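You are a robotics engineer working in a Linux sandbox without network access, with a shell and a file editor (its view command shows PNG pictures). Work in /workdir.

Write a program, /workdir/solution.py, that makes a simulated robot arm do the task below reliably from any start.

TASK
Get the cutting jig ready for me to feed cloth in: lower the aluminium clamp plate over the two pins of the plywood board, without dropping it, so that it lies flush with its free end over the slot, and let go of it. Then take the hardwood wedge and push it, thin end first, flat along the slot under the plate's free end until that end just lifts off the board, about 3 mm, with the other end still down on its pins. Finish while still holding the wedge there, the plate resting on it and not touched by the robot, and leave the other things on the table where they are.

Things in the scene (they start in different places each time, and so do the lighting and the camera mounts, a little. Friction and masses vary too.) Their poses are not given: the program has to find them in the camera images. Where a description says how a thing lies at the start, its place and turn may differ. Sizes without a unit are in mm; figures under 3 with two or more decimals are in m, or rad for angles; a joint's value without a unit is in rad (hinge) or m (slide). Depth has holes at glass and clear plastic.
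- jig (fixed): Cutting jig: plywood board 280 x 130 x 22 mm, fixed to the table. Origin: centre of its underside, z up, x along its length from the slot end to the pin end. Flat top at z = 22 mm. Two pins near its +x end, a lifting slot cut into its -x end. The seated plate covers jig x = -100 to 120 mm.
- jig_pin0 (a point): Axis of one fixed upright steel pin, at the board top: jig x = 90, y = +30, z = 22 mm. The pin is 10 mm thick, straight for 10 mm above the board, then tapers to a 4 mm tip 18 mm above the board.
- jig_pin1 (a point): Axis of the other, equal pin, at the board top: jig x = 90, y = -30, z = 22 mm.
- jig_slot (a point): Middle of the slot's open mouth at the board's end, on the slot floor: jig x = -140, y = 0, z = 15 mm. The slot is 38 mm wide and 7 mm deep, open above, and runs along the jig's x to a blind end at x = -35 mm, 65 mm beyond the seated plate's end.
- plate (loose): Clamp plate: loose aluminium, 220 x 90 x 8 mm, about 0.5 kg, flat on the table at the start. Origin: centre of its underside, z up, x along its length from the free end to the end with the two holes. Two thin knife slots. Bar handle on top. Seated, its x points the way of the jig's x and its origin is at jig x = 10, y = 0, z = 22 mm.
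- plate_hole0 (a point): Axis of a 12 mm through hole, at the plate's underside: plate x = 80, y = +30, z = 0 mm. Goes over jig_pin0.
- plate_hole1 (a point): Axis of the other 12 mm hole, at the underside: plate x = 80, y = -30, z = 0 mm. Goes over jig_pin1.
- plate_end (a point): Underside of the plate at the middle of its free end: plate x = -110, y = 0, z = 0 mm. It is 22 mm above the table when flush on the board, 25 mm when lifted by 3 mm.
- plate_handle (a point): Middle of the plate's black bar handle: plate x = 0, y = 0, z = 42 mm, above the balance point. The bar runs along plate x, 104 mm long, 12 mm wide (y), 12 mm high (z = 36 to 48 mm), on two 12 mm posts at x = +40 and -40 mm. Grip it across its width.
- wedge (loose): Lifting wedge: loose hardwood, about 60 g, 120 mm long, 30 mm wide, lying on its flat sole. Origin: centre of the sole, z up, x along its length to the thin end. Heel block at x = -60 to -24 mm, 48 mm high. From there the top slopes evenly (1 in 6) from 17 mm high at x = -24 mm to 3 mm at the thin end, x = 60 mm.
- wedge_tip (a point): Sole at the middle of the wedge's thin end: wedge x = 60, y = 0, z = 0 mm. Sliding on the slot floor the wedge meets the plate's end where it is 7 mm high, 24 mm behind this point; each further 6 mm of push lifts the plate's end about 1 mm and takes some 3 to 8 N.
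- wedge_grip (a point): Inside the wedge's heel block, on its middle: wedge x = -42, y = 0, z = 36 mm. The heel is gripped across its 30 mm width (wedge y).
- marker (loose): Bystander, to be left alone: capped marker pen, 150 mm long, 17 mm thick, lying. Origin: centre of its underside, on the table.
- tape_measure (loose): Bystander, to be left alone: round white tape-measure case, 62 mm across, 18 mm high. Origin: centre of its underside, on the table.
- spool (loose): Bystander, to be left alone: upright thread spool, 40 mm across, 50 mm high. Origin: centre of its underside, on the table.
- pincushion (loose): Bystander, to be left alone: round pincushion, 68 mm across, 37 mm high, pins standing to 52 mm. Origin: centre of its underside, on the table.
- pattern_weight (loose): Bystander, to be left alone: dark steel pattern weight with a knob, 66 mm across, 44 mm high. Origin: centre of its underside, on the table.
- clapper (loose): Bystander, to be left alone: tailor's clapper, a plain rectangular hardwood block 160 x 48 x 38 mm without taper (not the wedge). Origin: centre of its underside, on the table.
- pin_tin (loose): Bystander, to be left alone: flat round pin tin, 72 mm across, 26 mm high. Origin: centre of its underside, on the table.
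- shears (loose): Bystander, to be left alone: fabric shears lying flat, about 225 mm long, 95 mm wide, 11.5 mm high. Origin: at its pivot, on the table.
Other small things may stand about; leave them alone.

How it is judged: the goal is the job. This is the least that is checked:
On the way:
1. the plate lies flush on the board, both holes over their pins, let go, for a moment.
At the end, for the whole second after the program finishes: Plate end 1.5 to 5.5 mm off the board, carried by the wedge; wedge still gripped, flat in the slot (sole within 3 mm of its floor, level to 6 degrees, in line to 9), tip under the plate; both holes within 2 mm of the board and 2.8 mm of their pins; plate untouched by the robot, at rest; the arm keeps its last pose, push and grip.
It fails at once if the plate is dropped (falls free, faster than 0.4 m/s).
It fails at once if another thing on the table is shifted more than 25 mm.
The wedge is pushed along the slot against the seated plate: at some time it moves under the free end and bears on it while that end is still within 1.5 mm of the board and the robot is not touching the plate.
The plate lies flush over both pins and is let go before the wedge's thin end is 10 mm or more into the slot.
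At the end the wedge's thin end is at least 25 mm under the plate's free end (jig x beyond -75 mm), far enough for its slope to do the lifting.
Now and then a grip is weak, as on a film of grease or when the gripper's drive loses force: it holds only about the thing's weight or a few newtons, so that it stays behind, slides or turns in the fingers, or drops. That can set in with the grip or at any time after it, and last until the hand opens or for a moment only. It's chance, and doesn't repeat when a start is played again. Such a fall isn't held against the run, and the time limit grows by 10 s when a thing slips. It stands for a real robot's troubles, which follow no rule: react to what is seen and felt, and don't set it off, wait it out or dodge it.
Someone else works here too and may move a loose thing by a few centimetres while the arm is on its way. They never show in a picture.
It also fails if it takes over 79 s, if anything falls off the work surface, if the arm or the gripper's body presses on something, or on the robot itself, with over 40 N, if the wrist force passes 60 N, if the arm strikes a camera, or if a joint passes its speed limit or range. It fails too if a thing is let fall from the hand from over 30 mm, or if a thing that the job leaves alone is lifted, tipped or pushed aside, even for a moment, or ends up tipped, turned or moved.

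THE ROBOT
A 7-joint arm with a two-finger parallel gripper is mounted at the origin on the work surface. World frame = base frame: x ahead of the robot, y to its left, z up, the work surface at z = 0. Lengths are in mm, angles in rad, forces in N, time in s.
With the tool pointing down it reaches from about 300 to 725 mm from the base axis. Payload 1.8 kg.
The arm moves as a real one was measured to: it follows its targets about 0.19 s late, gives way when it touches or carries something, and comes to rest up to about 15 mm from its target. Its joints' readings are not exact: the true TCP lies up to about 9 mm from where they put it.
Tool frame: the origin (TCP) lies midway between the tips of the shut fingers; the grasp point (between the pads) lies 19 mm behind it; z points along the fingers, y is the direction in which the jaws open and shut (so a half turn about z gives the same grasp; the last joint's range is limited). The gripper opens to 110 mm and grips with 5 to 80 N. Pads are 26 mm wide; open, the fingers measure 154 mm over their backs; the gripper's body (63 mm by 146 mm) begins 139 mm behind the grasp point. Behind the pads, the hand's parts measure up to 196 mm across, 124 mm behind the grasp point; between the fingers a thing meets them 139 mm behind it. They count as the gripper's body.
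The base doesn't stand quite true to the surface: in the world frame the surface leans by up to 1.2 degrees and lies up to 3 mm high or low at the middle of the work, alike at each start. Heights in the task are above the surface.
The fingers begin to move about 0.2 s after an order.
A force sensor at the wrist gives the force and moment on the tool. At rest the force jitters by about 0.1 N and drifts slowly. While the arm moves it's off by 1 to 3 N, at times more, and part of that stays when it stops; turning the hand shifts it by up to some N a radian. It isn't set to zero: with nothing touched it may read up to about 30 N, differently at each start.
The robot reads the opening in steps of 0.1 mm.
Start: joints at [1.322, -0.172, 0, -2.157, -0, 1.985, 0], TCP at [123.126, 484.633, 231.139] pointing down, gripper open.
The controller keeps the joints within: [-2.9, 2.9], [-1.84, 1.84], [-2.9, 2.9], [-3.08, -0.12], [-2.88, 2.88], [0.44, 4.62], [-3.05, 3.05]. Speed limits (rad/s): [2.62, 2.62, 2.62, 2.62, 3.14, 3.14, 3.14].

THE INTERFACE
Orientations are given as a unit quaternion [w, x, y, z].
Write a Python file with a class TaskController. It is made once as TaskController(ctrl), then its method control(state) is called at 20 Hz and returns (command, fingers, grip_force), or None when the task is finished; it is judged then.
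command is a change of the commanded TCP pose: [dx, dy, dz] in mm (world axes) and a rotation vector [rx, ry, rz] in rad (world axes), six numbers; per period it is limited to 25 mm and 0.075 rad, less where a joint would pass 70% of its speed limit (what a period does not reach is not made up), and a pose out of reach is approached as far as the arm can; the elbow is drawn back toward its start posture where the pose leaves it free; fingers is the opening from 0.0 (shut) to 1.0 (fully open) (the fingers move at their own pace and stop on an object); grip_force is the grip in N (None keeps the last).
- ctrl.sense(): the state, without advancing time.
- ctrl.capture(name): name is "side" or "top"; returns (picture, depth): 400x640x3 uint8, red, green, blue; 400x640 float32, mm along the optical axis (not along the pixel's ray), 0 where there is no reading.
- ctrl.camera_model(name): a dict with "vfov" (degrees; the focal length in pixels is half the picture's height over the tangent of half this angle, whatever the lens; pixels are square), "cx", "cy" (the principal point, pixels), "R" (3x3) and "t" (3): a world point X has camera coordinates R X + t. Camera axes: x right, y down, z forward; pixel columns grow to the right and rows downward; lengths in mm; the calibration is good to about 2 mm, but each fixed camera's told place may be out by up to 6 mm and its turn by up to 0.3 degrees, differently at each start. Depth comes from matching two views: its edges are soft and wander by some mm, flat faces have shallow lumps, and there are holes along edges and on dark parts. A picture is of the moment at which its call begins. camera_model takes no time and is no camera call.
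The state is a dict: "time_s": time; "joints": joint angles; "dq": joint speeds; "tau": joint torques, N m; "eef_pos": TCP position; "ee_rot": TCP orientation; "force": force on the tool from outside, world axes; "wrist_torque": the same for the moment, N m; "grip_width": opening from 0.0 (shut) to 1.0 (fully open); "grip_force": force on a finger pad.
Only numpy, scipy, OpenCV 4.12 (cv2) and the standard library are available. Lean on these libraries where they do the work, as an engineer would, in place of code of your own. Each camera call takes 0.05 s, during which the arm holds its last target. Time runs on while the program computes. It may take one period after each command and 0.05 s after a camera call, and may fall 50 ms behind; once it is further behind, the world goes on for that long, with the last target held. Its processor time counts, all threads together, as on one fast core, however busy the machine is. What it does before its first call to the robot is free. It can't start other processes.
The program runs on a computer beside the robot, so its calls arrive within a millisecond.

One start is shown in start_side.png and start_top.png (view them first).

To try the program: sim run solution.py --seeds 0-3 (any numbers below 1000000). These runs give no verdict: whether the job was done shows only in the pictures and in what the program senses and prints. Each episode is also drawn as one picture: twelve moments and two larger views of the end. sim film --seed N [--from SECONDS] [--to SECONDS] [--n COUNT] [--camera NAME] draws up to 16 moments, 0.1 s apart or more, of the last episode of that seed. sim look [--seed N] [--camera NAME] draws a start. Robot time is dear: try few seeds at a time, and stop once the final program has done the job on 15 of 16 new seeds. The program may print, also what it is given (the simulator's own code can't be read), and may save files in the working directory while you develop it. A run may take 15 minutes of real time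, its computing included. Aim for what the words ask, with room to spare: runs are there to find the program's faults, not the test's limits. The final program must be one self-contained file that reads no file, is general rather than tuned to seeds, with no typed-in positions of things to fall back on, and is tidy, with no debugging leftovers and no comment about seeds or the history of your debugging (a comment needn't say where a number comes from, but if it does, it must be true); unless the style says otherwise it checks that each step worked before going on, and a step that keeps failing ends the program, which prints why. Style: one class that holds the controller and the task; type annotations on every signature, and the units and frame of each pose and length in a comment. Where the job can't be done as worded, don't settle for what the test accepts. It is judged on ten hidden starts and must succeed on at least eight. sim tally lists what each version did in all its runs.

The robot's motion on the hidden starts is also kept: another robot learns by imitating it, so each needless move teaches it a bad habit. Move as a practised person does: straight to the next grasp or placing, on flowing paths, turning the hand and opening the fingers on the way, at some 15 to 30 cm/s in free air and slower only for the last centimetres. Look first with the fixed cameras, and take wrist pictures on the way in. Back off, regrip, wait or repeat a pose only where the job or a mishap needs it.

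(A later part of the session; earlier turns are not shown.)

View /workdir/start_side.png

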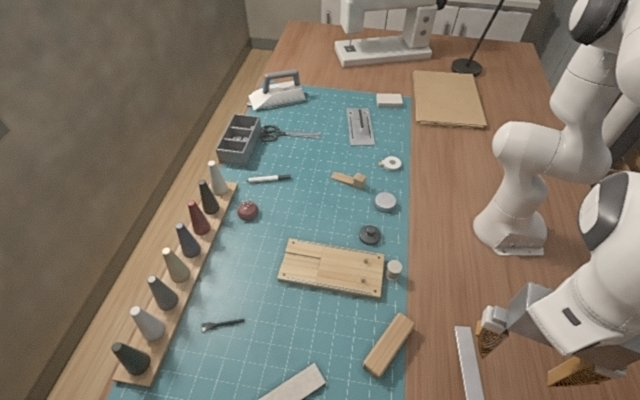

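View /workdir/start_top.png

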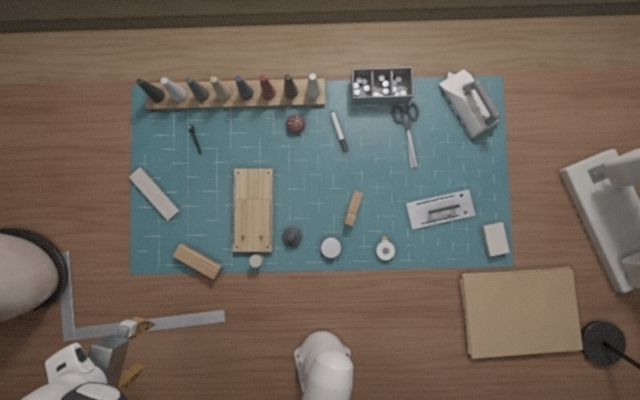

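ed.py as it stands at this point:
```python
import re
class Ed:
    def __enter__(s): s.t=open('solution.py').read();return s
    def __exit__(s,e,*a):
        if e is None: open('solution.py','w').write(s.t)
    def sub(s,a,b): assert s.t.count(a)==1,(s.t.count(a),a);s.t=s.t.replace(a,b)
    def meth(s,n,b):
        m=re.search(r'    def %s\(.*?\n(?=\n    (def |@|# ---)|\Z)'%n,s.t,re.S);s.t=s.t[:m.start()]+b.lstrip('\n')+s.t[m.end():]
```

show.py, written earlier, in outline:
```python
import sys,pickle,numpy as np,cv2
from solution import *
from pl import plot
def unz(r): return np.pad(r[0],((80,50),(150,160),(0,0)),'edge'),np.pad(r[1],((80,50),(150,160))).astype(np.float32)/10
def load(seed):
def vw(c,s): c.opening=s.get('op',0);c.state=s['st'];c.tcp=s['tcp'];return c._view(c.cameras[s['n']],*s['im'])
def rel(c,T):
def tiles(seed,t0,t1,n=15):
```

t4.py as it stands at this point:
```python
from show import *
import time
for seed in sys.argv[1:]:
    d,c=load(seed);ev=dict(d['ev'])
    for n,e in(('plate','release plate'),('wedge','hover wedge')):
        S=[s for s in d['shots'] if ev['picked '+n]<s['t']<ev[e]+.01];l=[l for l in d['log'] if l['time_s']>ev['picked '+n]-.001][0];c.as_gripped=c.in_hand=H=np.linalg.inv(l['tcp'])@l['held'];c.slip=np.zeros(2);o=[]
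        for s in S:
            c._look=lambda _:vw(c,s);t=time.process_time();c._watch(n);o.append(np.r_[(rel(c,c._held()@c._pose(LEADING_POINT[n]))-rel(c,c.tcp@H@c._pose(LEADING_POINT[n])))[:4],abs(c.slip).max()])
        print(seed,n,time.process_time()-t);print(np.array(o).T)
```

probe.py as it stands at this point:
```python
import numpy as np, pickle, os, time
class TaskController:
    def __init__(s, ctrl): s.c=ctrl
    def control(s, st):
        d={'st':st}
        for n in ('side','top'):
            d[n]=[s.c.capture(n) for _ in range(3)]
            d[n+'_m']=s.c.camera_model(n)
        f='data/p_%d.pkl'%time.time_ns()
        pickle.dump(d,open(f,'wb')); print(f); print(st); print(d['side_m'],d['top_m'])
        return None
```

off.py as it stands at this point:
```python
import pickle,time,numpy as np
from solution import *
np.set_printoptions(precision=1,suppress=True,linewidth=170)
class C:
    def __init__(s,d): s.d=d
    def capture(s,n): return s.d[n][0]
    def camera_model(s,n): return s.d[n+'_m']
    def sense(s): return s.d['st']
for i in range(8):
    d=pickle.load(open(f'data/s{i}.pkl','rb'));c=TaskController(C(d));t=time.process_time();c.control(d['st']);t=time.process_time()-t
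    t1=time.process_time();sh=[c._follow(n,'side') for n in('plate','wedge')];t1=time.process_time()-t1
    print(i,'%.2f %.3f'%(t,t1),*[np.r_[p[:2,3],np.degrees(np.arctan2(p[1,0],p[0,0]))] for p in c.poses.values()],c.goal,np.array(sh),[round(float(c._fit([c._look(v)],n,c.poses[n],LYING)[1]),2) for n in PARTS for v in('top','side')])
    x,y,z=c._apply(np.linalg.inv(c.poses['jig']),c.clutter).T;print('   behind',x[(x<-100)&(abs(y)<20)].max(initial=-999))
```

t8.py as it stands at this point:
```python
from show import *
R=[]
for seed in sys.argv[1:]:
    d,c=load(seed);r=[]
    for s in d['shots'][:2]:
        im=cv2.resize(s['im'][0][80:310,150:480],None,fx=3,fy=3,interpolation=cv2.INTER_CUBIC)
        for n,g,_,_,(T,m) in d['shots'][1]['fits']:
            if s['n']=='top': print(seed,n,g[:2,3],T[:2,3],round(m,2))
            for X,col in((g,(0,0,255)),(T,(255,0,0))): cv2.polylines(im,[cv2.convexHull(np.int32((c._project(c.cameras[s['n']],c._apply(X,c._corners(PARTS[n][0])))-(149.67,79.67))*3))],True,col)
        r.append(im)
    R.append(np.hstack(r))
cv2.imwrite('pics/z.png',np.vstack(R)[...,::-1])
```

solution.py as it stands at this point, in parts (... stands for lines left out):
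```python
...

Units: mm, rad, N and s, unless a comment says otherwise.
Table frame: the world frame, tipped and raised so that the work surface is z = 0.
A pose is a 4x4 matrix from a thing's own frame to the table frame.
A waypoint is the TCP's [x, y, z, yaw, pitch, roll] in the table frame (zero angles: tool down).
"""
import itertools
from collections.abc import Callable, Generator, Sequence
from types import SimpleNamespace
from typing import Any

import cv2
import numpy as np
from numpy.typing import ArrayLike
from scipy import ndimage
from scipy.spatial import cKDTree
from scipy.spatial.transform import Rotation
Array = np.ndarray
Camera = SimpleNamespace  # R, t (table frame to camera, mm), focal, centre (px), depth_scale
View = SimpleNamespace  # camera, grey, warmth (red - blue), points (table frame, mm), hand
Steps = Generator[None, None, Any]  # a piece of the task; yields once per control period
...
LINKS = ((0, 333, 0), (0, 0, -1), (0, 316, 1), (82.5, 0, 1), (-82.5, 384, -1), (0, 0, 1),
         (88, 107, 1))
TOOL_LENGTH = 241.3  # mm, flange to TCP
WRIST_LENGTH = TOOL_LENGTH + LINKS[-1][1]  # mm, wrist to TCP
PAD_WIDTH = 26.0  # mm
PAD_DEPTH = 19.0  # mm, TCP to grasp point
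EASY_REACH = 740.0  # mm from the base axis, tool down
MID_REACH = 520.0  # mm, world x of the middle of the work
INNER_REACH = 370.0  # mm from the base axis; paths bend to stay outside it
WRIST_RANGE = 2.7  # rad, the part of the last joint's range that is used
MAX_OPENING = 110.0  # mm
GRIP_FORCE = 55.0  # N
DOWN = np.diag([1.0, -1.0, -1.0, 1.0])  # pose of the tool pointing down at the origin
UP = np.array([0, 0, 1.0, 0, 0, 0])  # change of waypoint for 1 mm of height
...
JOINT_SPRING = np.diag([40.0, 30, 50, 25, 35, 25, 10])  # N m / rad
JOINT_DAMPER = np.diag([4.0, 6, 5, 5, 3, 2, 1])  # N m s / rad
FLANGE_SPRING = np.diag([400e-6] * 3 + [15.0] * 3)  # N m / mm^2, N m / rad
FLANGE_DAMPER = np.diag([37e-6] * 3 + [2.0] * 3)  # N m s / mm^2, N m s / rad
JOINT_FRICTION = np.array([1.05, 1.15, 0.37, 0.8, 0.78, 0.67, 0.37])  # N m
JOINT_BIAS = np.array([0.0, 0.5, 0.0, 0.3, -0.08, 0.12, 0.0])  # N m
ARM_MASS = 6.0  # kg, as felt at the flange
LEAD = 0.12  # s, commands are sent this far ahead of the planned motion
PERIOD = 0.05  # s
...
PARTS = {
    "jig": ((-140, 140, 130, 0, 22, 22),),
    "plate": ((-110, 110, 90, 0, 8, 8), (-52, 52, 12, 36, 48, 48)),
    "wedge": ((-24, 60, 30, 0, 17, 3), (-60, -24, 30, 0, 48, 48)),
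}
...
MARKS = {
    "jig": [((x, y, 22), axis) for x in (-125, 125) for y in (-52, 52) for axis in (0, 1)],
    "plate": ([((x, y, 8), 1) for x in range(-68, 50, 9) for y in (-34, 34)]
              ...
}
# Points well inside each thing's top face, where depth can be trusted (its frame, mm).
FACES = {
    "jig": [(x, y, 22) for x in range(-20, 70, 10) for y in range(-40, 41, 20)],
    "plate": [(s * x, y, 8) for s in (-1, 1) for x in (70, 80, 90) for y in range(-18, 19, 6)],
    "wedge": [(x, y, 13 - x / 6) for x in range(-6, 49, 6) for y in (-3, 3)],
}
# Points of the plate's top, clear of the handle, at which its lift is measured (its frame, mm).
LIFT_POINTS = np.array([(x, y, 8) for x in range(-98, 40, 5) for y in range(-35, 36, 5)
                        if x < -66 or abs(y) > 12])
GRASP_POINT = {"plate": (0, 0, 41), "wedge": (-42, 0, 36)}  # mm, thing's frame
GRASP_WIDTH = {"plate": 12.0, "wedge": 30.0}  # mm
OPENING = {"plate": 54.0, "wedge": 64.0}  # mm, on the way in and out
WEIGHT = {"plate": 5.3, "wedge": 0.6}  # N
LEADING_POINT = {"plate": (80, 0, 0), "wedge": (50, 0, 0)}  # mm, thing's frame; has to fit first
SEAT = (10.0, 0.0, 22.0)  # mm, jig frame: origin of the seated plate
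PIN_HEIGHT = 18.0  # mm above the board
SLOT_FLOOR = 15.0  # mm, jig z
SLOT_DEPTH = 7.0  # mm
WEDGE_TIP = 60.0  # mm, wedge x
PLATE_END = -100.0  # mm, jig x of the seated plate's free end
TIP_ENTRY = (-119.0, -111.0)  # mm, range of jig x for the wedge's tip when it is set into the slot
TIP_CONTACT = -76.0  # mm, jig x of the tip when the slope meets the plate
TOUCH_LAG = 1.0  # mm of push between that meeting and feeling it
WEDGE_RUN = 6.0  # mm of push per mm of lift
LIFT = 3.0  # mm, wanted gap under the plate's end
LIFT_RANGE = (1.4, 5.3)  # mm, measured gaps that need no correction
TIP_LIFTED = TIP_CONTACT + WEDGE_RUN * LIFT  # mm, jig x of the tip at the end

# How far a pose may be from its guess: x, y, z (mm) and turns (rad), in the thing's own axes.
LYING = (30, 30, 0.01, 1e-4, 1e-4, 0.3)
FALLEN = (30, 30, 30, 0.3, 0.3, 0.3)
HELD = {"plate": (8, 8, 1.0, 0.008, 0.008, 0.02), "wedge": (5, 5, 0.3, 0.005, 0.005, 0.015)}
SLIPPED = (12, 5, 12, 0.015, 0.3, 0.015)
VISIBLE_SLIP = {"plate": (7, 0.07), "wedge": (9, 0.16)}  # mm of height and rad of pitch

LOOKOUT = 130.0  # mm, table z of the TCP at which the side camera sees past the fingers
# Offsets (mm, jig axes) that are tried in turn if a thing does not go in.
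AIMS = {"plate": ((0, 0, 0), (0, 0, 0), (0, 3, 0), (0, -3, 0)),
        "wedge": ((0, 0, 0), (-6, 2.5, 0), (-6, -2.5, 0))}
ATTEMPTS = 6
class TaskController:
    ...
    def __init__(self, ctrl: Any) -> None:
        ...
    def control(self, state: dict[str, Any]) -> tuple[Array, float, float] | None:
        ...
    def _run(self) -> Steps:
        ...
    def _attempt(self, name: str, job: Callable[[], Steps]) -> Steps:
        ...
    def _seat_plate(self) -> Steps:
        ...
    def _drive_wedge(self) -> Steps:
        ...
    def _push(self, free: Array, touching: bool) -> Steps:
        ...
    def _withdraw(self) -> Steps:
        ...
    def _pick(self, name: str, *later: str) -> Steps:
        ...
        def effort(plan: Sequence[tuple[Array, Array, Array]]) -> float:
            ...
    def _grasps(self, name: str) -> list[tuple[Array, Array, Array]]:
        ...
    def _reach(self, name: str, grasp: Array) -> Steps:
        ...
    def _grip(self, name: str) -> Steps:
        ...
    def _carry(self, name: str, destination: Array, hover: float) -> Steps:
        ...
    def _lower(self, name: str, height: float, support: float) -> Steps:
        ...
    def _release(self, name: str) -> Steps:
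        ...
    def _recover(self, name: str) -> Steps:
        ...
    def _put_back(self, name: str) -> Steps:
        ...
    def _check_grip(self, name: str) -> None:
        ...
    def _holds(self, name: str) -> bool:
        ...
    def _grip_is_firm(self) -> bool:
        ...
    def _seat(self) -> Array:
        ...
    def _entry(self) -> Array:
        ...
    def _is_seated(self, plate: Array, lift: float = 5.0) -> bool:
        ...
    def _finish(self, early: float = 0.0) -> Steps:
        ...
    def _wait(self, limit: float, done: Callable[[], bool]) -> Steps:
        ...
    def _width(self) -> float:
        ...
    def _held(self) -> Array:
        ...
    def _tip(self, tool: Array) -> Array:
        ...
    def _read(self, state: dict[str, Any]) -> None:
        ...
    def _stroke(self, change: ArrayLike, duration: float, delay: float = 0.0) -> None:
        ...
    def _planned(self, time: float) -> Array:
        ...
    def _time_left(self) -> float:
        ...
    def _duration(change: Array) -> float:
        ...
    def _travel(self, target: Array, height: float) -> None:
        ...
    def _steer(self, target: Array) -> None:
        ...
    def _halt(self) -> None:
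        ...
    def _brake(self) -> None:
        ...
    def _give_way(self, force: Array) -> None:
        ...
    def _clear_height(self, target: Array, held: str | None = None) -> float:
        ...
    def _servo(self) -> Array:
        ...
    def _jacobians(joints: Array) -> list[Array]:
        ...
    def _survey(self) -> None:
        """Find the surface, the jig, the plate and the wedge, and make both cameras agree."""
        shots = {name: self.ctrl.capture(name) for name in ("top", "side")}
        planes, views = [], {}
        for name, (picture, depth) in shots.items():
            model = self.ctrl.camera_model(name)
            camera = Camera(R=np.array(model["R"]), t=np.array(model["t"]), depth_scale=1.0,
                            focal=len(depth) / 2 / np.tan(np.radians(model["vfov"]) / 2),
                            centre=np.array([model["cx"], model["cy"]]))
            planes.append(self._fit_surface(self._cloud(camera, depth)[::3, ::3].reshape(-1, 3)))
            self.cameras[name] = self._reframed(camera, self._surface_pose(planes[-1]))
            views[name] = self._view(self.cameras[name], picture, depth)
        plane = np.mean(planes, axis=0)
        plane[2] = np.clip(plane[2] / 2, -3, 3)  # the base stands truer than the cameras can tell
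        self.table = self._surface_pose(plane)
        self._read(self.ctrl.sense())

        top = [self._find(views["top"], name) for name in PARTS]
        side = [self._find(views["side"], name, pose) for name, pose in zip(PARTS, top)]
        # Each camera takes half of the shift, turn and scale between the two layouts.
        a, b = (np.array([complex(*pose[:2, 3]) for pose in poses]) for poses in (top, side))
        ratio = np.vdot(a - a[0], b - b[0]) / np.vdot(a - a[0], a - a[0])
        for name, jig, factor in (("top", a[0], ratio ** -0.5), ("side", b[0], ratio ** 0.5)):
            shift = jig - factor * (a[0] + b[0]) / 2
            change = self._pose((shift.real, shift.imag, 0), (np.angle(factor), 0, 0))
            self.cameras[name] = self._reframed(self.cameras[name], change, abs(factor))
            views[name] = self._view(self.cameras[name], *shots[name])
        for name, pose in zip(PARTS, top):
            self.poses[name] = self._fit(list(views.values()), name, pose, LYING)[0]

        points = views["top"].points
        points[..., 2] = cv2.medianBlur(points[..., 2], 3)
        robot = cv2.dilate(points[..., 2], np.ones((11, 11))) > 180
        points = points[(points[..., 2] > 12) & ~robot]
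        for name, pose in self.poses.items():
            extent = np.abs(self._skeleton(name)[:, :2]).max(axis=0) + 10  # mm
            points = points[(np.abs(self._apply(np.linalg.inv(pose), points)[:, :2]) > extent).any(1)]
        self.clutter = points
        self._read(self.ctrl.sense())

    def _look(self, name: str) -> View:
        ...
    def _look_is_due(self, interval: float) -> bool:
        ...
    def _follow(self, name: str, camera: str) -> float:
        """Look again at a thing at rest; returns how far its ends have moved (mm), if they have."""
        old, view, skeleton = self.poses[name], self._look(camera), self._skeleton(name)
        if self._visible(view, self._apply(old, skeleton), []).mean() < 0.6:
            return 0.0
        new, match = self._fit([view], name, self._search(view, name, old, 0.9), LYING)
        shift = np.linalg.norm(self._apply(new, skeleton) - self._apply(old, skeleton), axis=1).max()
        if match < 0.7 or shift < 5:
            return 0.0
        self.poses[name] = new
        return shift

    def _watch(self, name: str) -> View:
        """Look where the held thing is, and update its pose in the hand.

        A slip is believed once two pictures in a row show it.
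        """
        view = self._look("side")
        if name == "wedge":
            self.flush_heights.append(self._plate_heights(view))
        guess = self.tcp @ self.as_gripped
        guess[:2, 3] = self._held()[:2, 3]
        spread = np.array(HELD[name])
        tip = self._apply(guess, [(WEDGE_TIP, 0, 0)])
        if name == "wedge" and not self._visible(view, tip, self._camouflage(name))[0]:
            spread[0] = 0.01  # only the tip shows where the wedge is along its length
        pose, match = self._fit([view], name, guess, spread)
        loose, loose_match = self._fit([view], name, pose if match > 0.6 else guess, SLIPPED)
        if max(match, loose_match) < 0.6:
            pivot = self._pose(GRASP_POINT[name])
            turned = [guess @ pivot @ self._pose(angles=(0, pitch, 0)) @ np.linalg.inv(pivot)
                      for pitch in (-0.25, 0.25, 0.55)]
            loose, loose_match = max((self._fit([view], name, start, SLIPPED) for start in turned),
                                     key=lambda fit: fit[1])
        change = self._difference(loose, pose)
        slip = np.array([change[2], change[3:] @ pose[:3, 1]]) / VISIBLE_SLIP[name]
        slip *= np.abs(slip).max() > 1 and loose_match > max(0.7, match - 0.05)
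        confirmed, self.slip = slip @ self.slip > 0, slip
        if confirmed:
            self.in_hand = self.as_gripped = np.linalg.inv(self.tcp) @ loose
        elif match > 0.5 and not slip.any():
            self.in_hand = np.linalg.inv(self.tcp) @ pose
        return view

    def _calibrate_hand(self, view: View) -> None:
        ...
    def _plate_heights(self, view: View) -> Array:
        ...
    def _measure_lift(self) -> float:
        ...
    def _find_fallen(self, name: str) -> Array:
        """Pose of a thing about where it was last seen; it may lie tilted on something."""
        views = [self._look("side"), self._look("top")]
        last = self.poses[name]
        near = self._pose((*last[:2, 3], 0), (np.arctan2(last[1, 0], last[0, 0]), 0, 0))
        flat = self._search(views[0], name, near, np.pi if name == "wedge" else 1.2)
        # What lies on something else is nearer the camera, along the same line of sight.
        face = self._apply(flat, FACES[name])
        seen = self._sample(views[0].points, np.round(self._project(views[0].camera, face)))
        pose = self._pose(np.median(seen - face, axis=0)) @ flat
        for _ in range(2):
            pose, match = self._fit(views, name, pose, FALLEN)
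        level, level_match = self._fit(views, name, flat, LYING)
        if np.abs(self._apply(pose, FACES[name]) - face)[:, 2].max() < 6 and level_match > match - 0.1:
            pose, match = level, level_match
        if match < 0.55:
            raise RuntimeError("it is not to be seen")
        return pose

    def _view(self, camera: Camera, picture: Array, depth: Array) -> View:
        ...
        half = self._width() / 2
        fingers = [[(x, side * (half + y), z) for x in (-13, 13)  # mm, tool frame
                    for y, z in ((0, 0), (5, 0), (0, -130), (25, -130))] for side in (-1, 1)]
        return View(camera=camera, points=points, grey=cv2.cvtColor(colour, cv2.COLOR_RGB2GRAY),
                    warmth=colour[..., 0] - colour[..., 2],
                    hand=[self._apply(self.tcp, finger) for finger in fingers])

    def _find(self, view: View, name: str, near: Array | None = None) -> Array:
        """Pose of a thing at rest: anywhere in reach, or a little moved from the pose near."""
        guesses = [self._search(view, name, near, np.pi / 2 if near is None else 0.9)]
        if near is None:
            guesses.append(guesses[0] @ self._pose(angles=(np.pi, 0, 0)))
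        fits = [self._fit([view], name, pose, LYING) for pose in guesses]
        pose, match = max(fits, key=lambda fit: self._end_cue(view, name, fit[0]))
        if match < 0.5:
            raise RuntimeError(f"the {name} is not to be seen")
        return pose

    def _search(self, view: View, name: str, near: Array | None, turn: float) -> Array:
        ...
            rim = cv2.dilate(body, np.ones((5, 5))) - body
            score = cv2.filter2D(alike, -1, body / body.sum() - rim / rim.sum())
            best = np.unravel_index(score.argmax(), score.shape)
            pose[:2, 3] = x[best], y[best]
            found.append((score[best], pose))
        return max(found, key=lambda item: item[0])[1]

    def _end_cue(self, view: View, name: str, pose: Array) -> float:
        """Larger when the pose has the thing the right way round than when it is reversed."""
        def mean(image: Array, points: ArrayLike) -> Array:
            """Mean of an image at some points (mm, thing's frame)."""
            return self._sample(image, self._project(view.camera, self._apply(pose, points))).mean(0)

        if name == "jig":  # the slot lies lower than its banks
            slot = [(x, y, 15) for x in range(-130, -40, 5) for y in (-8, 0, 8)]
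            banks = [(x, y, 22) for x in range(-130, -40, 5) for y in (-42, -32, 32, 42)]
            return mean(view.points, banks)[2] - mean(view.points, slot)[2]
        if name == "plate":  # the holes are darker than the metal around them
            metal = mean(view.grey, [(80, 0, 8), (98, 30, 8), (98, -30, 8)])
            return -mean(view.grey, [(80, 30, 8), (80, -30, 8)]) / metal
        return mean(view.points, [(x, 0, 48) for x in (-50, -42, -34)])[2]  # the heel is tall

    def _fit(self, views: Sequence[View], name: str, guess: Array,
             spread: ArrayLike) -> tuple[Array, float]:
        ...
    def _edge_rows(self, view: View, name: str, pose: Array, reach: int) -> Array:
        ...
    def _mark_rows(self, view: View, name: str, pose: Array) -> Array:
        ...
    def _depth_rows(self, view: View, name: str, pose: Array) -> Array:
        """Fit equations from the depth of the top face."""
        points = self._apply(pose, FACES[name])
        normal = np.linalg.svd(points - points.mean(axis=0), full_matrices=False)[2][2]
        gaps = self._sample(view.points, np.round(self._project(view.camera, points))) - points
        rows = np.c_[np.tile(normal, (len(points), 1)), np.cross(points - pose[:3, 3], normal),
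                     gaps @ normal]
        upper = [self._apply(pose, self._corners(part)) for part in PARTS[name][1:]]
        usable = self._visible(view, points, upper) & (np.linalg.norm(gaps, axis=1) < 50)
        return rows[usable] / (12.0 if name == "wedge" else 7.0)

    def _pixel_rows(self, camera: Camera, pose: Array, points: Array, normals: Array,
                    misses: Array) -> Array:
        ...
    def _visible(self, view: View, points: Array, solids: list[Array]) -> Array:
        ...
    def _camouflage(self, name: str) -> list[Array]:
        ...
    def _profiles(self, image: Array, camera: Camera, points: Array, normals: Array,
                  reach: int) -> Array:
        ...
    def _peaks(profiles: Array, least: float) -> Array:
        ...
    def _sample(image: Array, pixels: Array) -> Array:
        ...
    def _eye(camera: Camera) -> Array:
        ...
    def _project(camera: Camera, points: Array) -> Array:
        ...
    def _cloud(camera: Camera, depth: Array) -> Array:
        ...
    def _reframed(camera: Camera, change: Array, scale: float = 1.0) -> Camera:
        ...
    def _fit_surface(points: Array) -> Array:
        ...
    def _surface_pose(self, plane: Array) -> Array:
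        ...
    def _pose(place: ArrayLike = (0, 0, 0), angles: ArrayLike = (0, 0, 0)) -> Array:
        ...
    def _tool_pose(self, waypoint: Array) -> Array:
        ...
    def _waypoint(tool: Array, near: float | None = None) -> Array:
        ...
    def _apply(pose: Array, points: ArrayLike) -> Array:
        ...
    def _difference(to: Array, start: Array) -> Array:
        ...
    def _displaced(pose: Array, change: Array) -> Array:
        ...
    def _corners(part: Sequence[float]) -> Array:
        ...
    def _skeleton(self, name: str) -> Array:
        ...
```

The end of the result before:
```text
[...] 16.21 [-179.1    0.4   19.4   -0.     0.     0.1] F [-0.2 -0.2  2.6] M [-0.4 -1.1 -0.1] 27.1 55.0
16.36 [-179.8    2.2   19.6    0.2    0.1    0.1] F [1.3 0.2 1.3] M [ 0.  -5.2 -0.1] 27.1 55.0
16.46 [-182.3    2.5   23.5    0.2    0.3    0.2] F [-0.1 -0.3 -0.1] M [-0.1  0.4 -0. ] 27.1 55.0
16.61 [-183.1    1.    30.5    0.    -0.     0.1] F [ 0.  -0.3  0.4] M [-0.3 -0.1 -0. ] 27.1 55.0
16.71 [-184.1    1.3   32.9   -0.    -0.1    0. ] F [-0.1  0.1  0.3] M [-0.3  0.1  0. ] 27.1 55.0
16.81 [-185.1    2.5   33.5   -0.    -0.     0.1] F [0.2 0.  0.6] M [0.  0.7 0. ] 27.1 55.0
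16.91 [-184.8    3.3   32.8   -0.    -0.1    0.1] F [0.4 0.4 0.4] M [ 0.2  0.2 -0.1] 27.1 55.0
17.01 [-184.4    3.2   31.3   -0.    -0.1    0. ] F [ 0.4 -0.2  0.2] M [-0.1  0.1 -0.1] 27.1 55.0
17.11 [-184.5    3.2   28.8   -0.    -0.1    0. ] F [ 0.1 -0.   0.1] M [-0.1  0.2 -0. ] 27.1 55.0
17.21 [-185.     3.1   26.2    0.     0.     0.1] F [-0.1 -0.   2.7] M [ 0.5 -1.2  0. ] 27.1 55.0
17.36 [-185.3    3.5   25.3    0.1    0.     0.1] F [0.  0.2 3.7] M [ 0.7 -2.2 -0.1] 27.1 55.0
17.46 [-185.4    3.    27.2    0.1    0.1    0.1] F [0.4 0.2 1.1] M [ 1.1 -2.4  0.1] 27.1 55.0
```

```bash
cd /workdir; cat > e6.py <<'E'
from ed import Ed
with Ed() as e:
    e.sub("guess[:2, 3] = self._held()[:2, 3]","guess[:3, 3] = self._held()[:3, 3]")
    e.sub("(5, 5, 0.3, 0.005","(5, 5, 1.5, 0.005")
    e.sub("np.round(self._project(view.camera, points))) - points\n","np.round(self._project(view.camera, points))) - points\n        gaps[:, 2] += DEPTH_SAG[name]\n")
    e.sub("# Points of the plate's top, clear",'DEPTH_SAG = {"jig": 0.5, "plate": 1.1, "wedge": 2.0}  # mm by which these faces read too low\n# Points of the plate\'s top, clear')
    a=e.t.index("    def _find(");b=e.t.index("    def _end_cue(")
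    e.t=e.t[:a]+'''    def _find(self, view: View, name: str) -> Array:
        """Pose of a thing that lies flat anywhere in reach."""
        for guess in itertools.islice(self._search(view, name, None, np.pi / 2), 6):
            fits = [self._fit([view], name, guess @ self._pose(angles=(flip, 0, 0)), LYING)
                    for flip in (0, np.pi)]
            pose, match = max(fits, key=lambda fit: self._end_cue(view, name, fit[0]))
            if match > 0.5 and abs(self._depth_gap(view, name, pose)[2]) < 6:
                return pose
        raise RuntimeError(f"the {name} is not to be seen")

    def _search(self, view: View, name: str, near: Array | None, turn: float) -> Iterator[Array]:
        """Rough poses, best first: patches of the thing's shape and colour.

        They lie about the pose near, turned at most turn rad from it, or else anywhere in reach.
        """
        cell = 4.0  # mm
        radius = np.linalg.norm(self._skeleton(name), axis=1).max() + 40  # mm
        if near is None:
            x, y = np.mgrid[-radius:EASY_REACH + radius:cell, -EASY_REACH:EASY_REACH:cell]
            near, sight = np.eye(4), UP[:3]
            allowed = (x > 0) & (np.hypot(x, y) < EASY_REACH + 30)
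        else:
            span = radius + 90  # mm
            x, y = np.mgrid[-span:span:cell, -span:span:cell] + near[:2, 3, None, None]
            sight = self._eye(view.camera) - near[:3, 3]
            allowed = np.hypot(x - near[0, 3], y - near[1, 3]) < 130
        level = PARTS[name][0][4]  # mm, thing's z: the plane onto which the picture is laid out
        pixels = self._project(view.camera, np.dstack([x, y, np.full_like(x, near[2, 3] + level)]))
        alike = self._likeness(view, name, pixels, near[2, 3])
        size, scores = int(radius / cell), []
        poses = [self._pose(angles=(yaw, 0, 0)) @ near for yaw in np.arange(-turn, turn, 0.1)]
        for pose in poses:
            body = np.zeros((2 * size + 1, 2 * size + 1), np.float32)
            for part in PARTS[name]:
                corners = self._corners(part) @ pose[:3, :3].T
                flat = corners[:, :2] - (corners[:, 2:] - level) * sight[:2] / sight[2]
                outline = cv2.convexHull(np.int32(16 * (flat[:, ::-1] / cell + size)))
                cv2.fillConvexPoly(body, outline, 1.0, shift=4)
            rim = cv2.dilate(body, np.ones((5, 5))) - body
            scores.append(cv2.filter2D(alike, -1, body / body.sum() - rim / rim.sum()))
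        best = np.max(scores, axis=0)
        while allowed.any():
            peak = np.unravel_index(np.where(allowed, best, -np.inf).argmax(), best.shape)
            pose = poses[np.argmax([score[peak] for score in scores])].copy()
            pose[:2, 3] = x[peak], y[peak]
            yield pose
            allowed &= np.hypot(x - x[peak], y - y[peak]) > 60

    def _likeness(self, view: View, name: str, pixels: Array, base: float) -> Array:
        """How much (0 to 1) each pixel looks like a thing with its underside at table z = base mm."""
        tint = self._sample(view.warmth, pixels) / (
            cv2.GaussianBlur(self._sample(view.grey, pixels), (0, 0), 1.3) + 5)
        height = self._sample(view.points, pixels)[..., 2] - base  # mm
        if name == "plate":  # grey, between the mat's blue and the wood's orange
            alike = np.interp(tint, (-0.3, -0.02, 0.1, 0.25), (0, 1, 1, 0))
        else:
            alike = np.interp(tint, (0.04, 0.18), (0, 1))
        if name == "jig":
            alike *= (height > 10) & (height < 35)
        hidden = np.zeros_like(view.grey)
        for solid in view.hand + self._camouflage(name):
            cv2.fillConvexPoly(hidden, cv2.convexHull(np.int32(self._project(view.camera, solid))), 1.0)
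        hidden = self._sample(cv2.dilate(hidden, np.ones((3, 3))), pixels) > 0
        return np.where(hidden | (height > 65), 0.3, alike).astype(np.float32)

    def _depth_gap(self, view: View, name: str, pose: Array) -> Array:
        """From where a pose puts the top face to where depth sees it: mm, table axes."""
        face = self._apply(pose, FACES[name])
        return np.median(self._sample(view.points, self._project(view.camera, face)) - face, axis=0)

'''+e.t[b:]
    e.sub("Generator, Sequence","Generator, Iterator, Sequence")
    e.sub('''        side = [self._find(views["side"], name, pose) for name, pose in zip(PARTS, top)]
''','''        side = top
        for _ in range(2):
            side = [self._fit([views["side"]], name, pose, LYING)[0] for name, pose in zip(PARTS, side)]
''')
    e.sub("self._search(view, name, old, 0.9)","next(self._search(view, name, old, 0.9))")
    e.sub('self._search(views[0], name, near, np.pi if name == "wedge" else 1.2)','next(self._search(views[0], name, near, np.pi if name == "wedge" else 1.2))')
    e.sub('''        seen = self._sample(views[0].points, np.round(self._project(views[0].camera, face)))
        pose = self._pose(np.median(seen - face, axis=0)) @ flat
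''','''        pose = self._pose(self._depth_gap(views[0], name, flat)) @ flat
''')
E
python3 e6.py; cat > t4.py <<'E'
from show import *
for seed in sys.argv[1:]:
    d,c=load(seed);ev={};[ev.setdefault(k,t) for k,t in d['ev']];print(seed,end=' ')
    for n in('plate','wedge'):
        S=[s for s in d['shots'] if ev['picked '+n]<s['t']<ev['hover '+n]+.01];l=[l for l in d['log'] if l['time_s']>ev['picked '+n]-.001][0];c.as_gripped=c.in_hand=H=np.linalg.inv(l['tcp'])@l['held'];c.slip=np.zeros(2);o=0
        for s in S: c._look=lambda _:vw(c,s);c._watch(n);o+=c.slip.any()
        l=[l for l in d['log'] if l['time_s']>=ev['down '+n]][0];print(n,rel(c,l['tcp']@c.in_hand)[:3],o,end=' ')
    print()
E
python3 t4.py 1 2 3 4 5 6 7 8 10 11 13 14 16
sed -i 's/range(3)\]/range(1)]/; s/print(f); print(st).*/print("LOG",f)/' probe.py; sim run probe.py --seeds 8-31 | awk '/^seed [0-9]+:/{s=$2+0} /LOG/{system("mv "$2" data/s"s".pkl")}'
cat > off.py <<'E'
from show import *
import time
class C:
    def __init__(s,d): s.d=d
    def capture(s,n): return s.d[n][0]
    def camera_model(s,n): return s.d[n+'_m']
    def sense(s): return s.d['st']
o=[]
for i in range(32):
    d=pickle.load(open(f'data/s{i}.pkl','rb'));c=TaskController(C(d));F=[];f=c._fit
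    c._fit=lambda *a:(F.append(f(*a)),F[-1])[1];t=time.process_time();c.control(d['st']);t=time.process_time()-t;n=len(F)
    if len(c.poses)<3: continue
    V=[c._look(v) for v in('top','side')];R=[(f([v],k,c.poses[k],LYING),c.poses[k]) for k in PARTS for v in V]
    print(i,'%.2f'%t,n,'match',np.array([r[1] for r,_ in R]),'off',np.array([np.linalg.norm((r[0]-p)[:3,3]) for r,p in R]),'gap',np.array([c._depth_gap(V[0],k,c.poses[k])[2] for k in PARTS]),[c._follow(k,v) for k in('plate','wedge') for v in('top','side')],'cue',np.array([c._end_cue(V[0],k,p)-c._end_cue(V[0],k,p@c._pose(angles=(np.pi,0,0))) for k,p in c.poses.items()]))
    im=cv2.resize(d['top'][0][0][100:290,170:520],None,fx=1.4,fy=1.4)
    for k,p in c.poses.items(): u=np.int32((c._project(c.cameras['top'],c._apply(p,[(0,0,10),(PARTS[k][0][1],0,10)]))-(170,100))*1.4);cv2.arrowedLine(im,u[0],u[1],(255,0,0),2)
    o.append(im)
cv2.imwrite('pics/z.png',np.vstack([np.hstack(o[i:i+4]) for i in range(0,len(o)//4*4,4)])[...,::-1])
E
python3 off.py
```

View /workdir/pics/z.png

```text
1 plate [17.2 -6.9 22.3] 0 wedge [-170.5    0.5   14.7] 0 
2 plate [ 7.9 -3.  23.1] 0 wedge [-172.4   -0.7   14.6] 0 
3 plate [11.3 -1.2 22.1] 0 wedge [-169.    -1.    15.8] 0 
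4 plate [17.4  2.8 23. ] 0 wedge [-176.4   -0.3   13.1] 0 
5 plate [17.4 -1.3 21.9] 0 wedge [-176.7    0.1   15.4] 0 
6 plate [16.7  2.4 23.4] 1 wedge [-177.2    0.6   15.4] 0 
7 plate [12.8  1.  22.4] 0 wedge [-176.8   -1.1   15.4] 0 
8 plate [17.3  7.3 22.3] 1 wedge [-176.9   -0.4   15. ] 0 
10 plate [17.3 -0.9 21.7] 0 wedge [-180.6    2.9   13.4] 0 
11 plate [14.7 -2.2 21.9] 0 wedge [-179.    -1.1   15.4] 0 
13 plate [14.3 -8.7 22.5] 0 wedge [-179.6   -1.1   15.8] 0 
14 plate [12.2 -3.5 23.6] 0 wedge [-179.5    1.    14.8] 0 
16 plate [15.6  2.  22. ] 0 wedge [-178.8    1.9   16.8] 0 
0 0.69 15 match [1.  1.  0.9 1.  1.  1. ] off [0.1 0.  0.1 0.5 0.3 0.5] gap [-0.6  1.  -1.4] [0.0, 0.0, 0.0, 0.0] cue [ 1.7  0.5 39.8]
1 0.61 15 match [1.  1.  0.9 1.  1.  1. ] off [0.1 0.1 0.4 0.3 0.2 0.5] gap [-0.6 -0.5 -3.5] [0.0, 0.0, 0.0, 0.0] cue [ 2.9  0.5 45.1]
2 0.62 15 match [1. 1. 1. 1. 1. 1.] off [0.2 0.1 0.1 0.6 0.6 0.4] gap [-0.  -1.1 -1.1] [0.0, 0.0, 0.0, 0.0] cue [ 8.6  0.6 38.9]
3 0.61 15 match [1. 1. 1. 1. 1. 1.] off [0.1 0.  0.1 0.2 0.5 0.5] gap [-0.8 -1.7 -3. ] [0.0, 0.0, 0.0, 0.0] cue [ 7.7  0.5 41.2]
4 0.60 15 match [1.  1.  0.9 1.  1.  1. ] off [0.2 0.1 0.1 0.5 0.6 0.4] gap [-1.8 -0.5 -4.6] [0.0, 0.0, 0.0, 0.0] cue [ 6.9  0.5 38. ]
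5 0.61 15 match [1.  1.  0.8 1.  1.  1. ] off [0.  0.  0.2 0.1 0.4 0.3] gap [ 0.  -0.9 -0.2] [0.0, 0.0, 0.0, 0.0] cue [11.4  0.5 43.3]
6 0.58 15 match [1. 1. 1. 1. 1. 1.] off [0.1 0.1 0.4 0.5 0.2 0.4] gap [-1.8  1.   0.4] [0.0, 0.0, 0.0, 0.0] cue [ 6.5  0.4 37.9]
7 0.67 15 match [1. 1. 1. 1. 1. 1.] off [0.1 0.  0.2 0.1 0.7 0.5] gap [-0.7  0.4 -0.4] [0.0, 0.0, 0.0, 0.0] cue [ 5.6  0.6 43.8]
8 0.63 15 match [1.  1.  0.7 1.  1.  1. ] off [0.3 0.  0.1 0.3 0.4 0.3] gap [-1.1 -0.8  0.4] [0.0, 0.0, 0.0, 0.0] cue [ 5.4  0.5 39.9]
9 0.58 15 match [1.  1.  0.9 1.  1.  1. ] off [0.2 0.1 0.4 0.5 0.6 1.1] gap [-0.7 -0.  -2.1] [0.0, 0.0, 0.0, 0.0] cue [ 8.1  0.6 42.5]
10 0.56 15 match [1.  1.  0.7 1.  1.  1. ] off [0.2 0.1 0.2 0.3 0.1 0.2] gap [-1.1  0.8  2.3] [0.0, 0.0, 0.0, 0.0] cue [ 4.9  0.6 32.4]
11 0.59 15 match [1.  1.  0.9 1.  1.  1. ] off [0.1 0.1 0.1 0.4 0.3 0.5] gap [-0.4 -0.7 -1.7] [0.0, 0.0, 0.0, 0.0] cue [ 5.7  0.6 36.2]
12 0.62 17 match [0.9 0.9 0.8 0.9 1.  1. ] off [0.1 0.1 0.2 1.1 0.2 1.2] gap [-1.3 -1.  -3.2] [0.0, 0.0, 0.0, 0.0] cue [ 6.4  0.6 39.5]
13 0.59 15 match [0.9 1.  0.8 1.  1.  1. ] off [0.  0.  0.  0.5 0.4 0.7] gap [-1.4 -0.2 -0.4] [0.0, 0.0, 0.0, 0.0] cue [ 6.1  0.5 44.1]
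14 0.60 15 match [1.  1.  0.8 1.  1.  1. ] off [0.3 0.1 0.1 0.3 0.1 0.1] gap [-0.7 -1.2 -2.5] [0.0, 0.0, 0.0, 0.0] cue [ 6.   0.4 38.2]
15 0.65 19 match [1.  0.9 0.9 1.  1.  0.9] off [0.  0.  0.2 0.4 0.4 1. ] gap [-0.2 -2.1 -0.4] [0.0, 0.0, 0.0, 0.0] cue [ 5.2  0.5 40.2]
16 0.62 15 match [1.  0.8 0.9 1.  1.  0.9] off [0.1 0.  0.5 0.9 0.3 1.4] gap [ 1.  -1.3  0.4] [0.0, 0.0, 0.0, 0.0] cue [ 3.   0.6 45.3]
17 0.65 15 match [0.9 1.  1.  1.  1.  1. ] off [0.2 0.1 0.1 0.4 0.2 0.4] gap [-0.3 -2.4 -0.4] [0.0, 0.0, 0.0, 0.0] cue [ 5.   0.4 42.9]
18 0.61 15 match [1. 1. 1. 1. 1. 1.] off [0.  0.2 0.2 0.9 0.5 1.5] gap [ 0.7 -2.5 -0.8] [0.0, 0.0, 0.0, 0.0] cue [ 6.4  0.4 37.7]
19 0.66 19 match [1.  0.9 1.  1.  1.  1. ] off [0.1 0.1 0.5 0.3 0.4 0.8] gap [-1.4 -0.5 -0.7] [0.0, 0.0, 0.0, 0.0] cue [ 5.2  0.6 44. ]
20 0.60 15 match [1. 1. 1. 1. 1. 1.] off [0.  0.  0.1 0.1 0.  0.1] gap [-1.1 -0.3 -0.5] [0.0, 0.0, 0.0, 0.0] cue [ 6.3  0.5 34.8]
21 0.64 15 match [1.  1.  0.9 1.  1.  0.9] off [0.1 0.  0.  0.3 0.3 0.4] gap [-1.3 -0.1  0.1] [0.0, 0.0, 0.0, 0.0] cue [ 1.6  0.6 40.5]
22 0.62 15 match [1.  1.  0.9 1.  1.  0.9] off [0.3 0.2 0.2 0.6 0.7 0.7] gap [-0.2 -2.4 -2.8] [0.0, 0.0, 0.0, 0.0] cue [ 6.9  0.5 42.8]
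23 0.64 15 match [1.  1.  0.9 1.  1.  1. ] off [0.1 0.1 0.2 0.8 0.3 0.8] gap [-0.7 -1.9 -0.7] [0.0, 0.0, 0.0, 0.0] cue [ 6.9  0.5 41.6]
24 0.60 15 match [0.9 1.  1.  1.  1.  1. ] off [0.1 0.  0.1 0.4 0.2 0.4] gap [-0.9 -0.8 -1.3] [0.0, 0.0, 0.0, 0.0] cue [ 7.5  0.5 38.6]
25 0.61 15 match [1. 1. 1. 1. 1. 1.] off [0.1 0.  0.3 0.3 0.3 0.8] gap [ 0.1  0.3 -1.3] [0.0, 0.0, 0.0, 0.0] cue [ 3.9  0.4 44. ]
26 0.61 15 match [1.  1.  0.8 1.  1.  1. ] off [0.3 0.1 0.2 0.7 0.3 1.9] gap [-2.2 -0.1 -2.9] [0.0, 0.0, 0.0, 0.0] cue [ 6.4  0.5 43.7]
27 0.62 15 match [1.  1.  0.9 1.  1.  1. ] off [0.  0.  0.  0.6 0.4 0.7] gap [-0.  -0.4 -3.7] [0.0, 0.0, 0.0, 0.0] cue [ 4.4  0.4 42.1]
28 0.58 15 match [1.  1.  1.  1.  1.  0.9] off [0.1 0.  0.5 0.5 0.4 0.9] gap [-0.4 -1.5 -1.8] [0.0, 0.0, 0.0, 0.0] cue [11.   0.5 43.2]
29 0.64 15 match [1.  1.  0.8 1.  1.  1. ] off [0.2 0.1 0.1 0.7 0.1 0.5] gap [-0.2  1.5 -2.5] [0.0, 0.0, 0.0, 0.0] cue [ 7.9  0.6 40.6]
30 0.71 19 match [0.9 0.8 1.  0.6 1.  0.9] off [0.1 0.1 0.3 0.6 0.2 1.2] gap [-0.5 -1.   3.7] [0.0, 0.0, 0.0, 0.0] cue [ 3.8  0.6 36.5]
31 0.65 15 match [1.  1.  0.9 0.9 1.  1. ] off [0.1 0.1 0.1 0.5 0.3 0.3] gap [ 0.9 -2.2  2. ] [0.0, 0.0, 0.0, 0.0] cue [ 5.1  0.5 36.5]
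```

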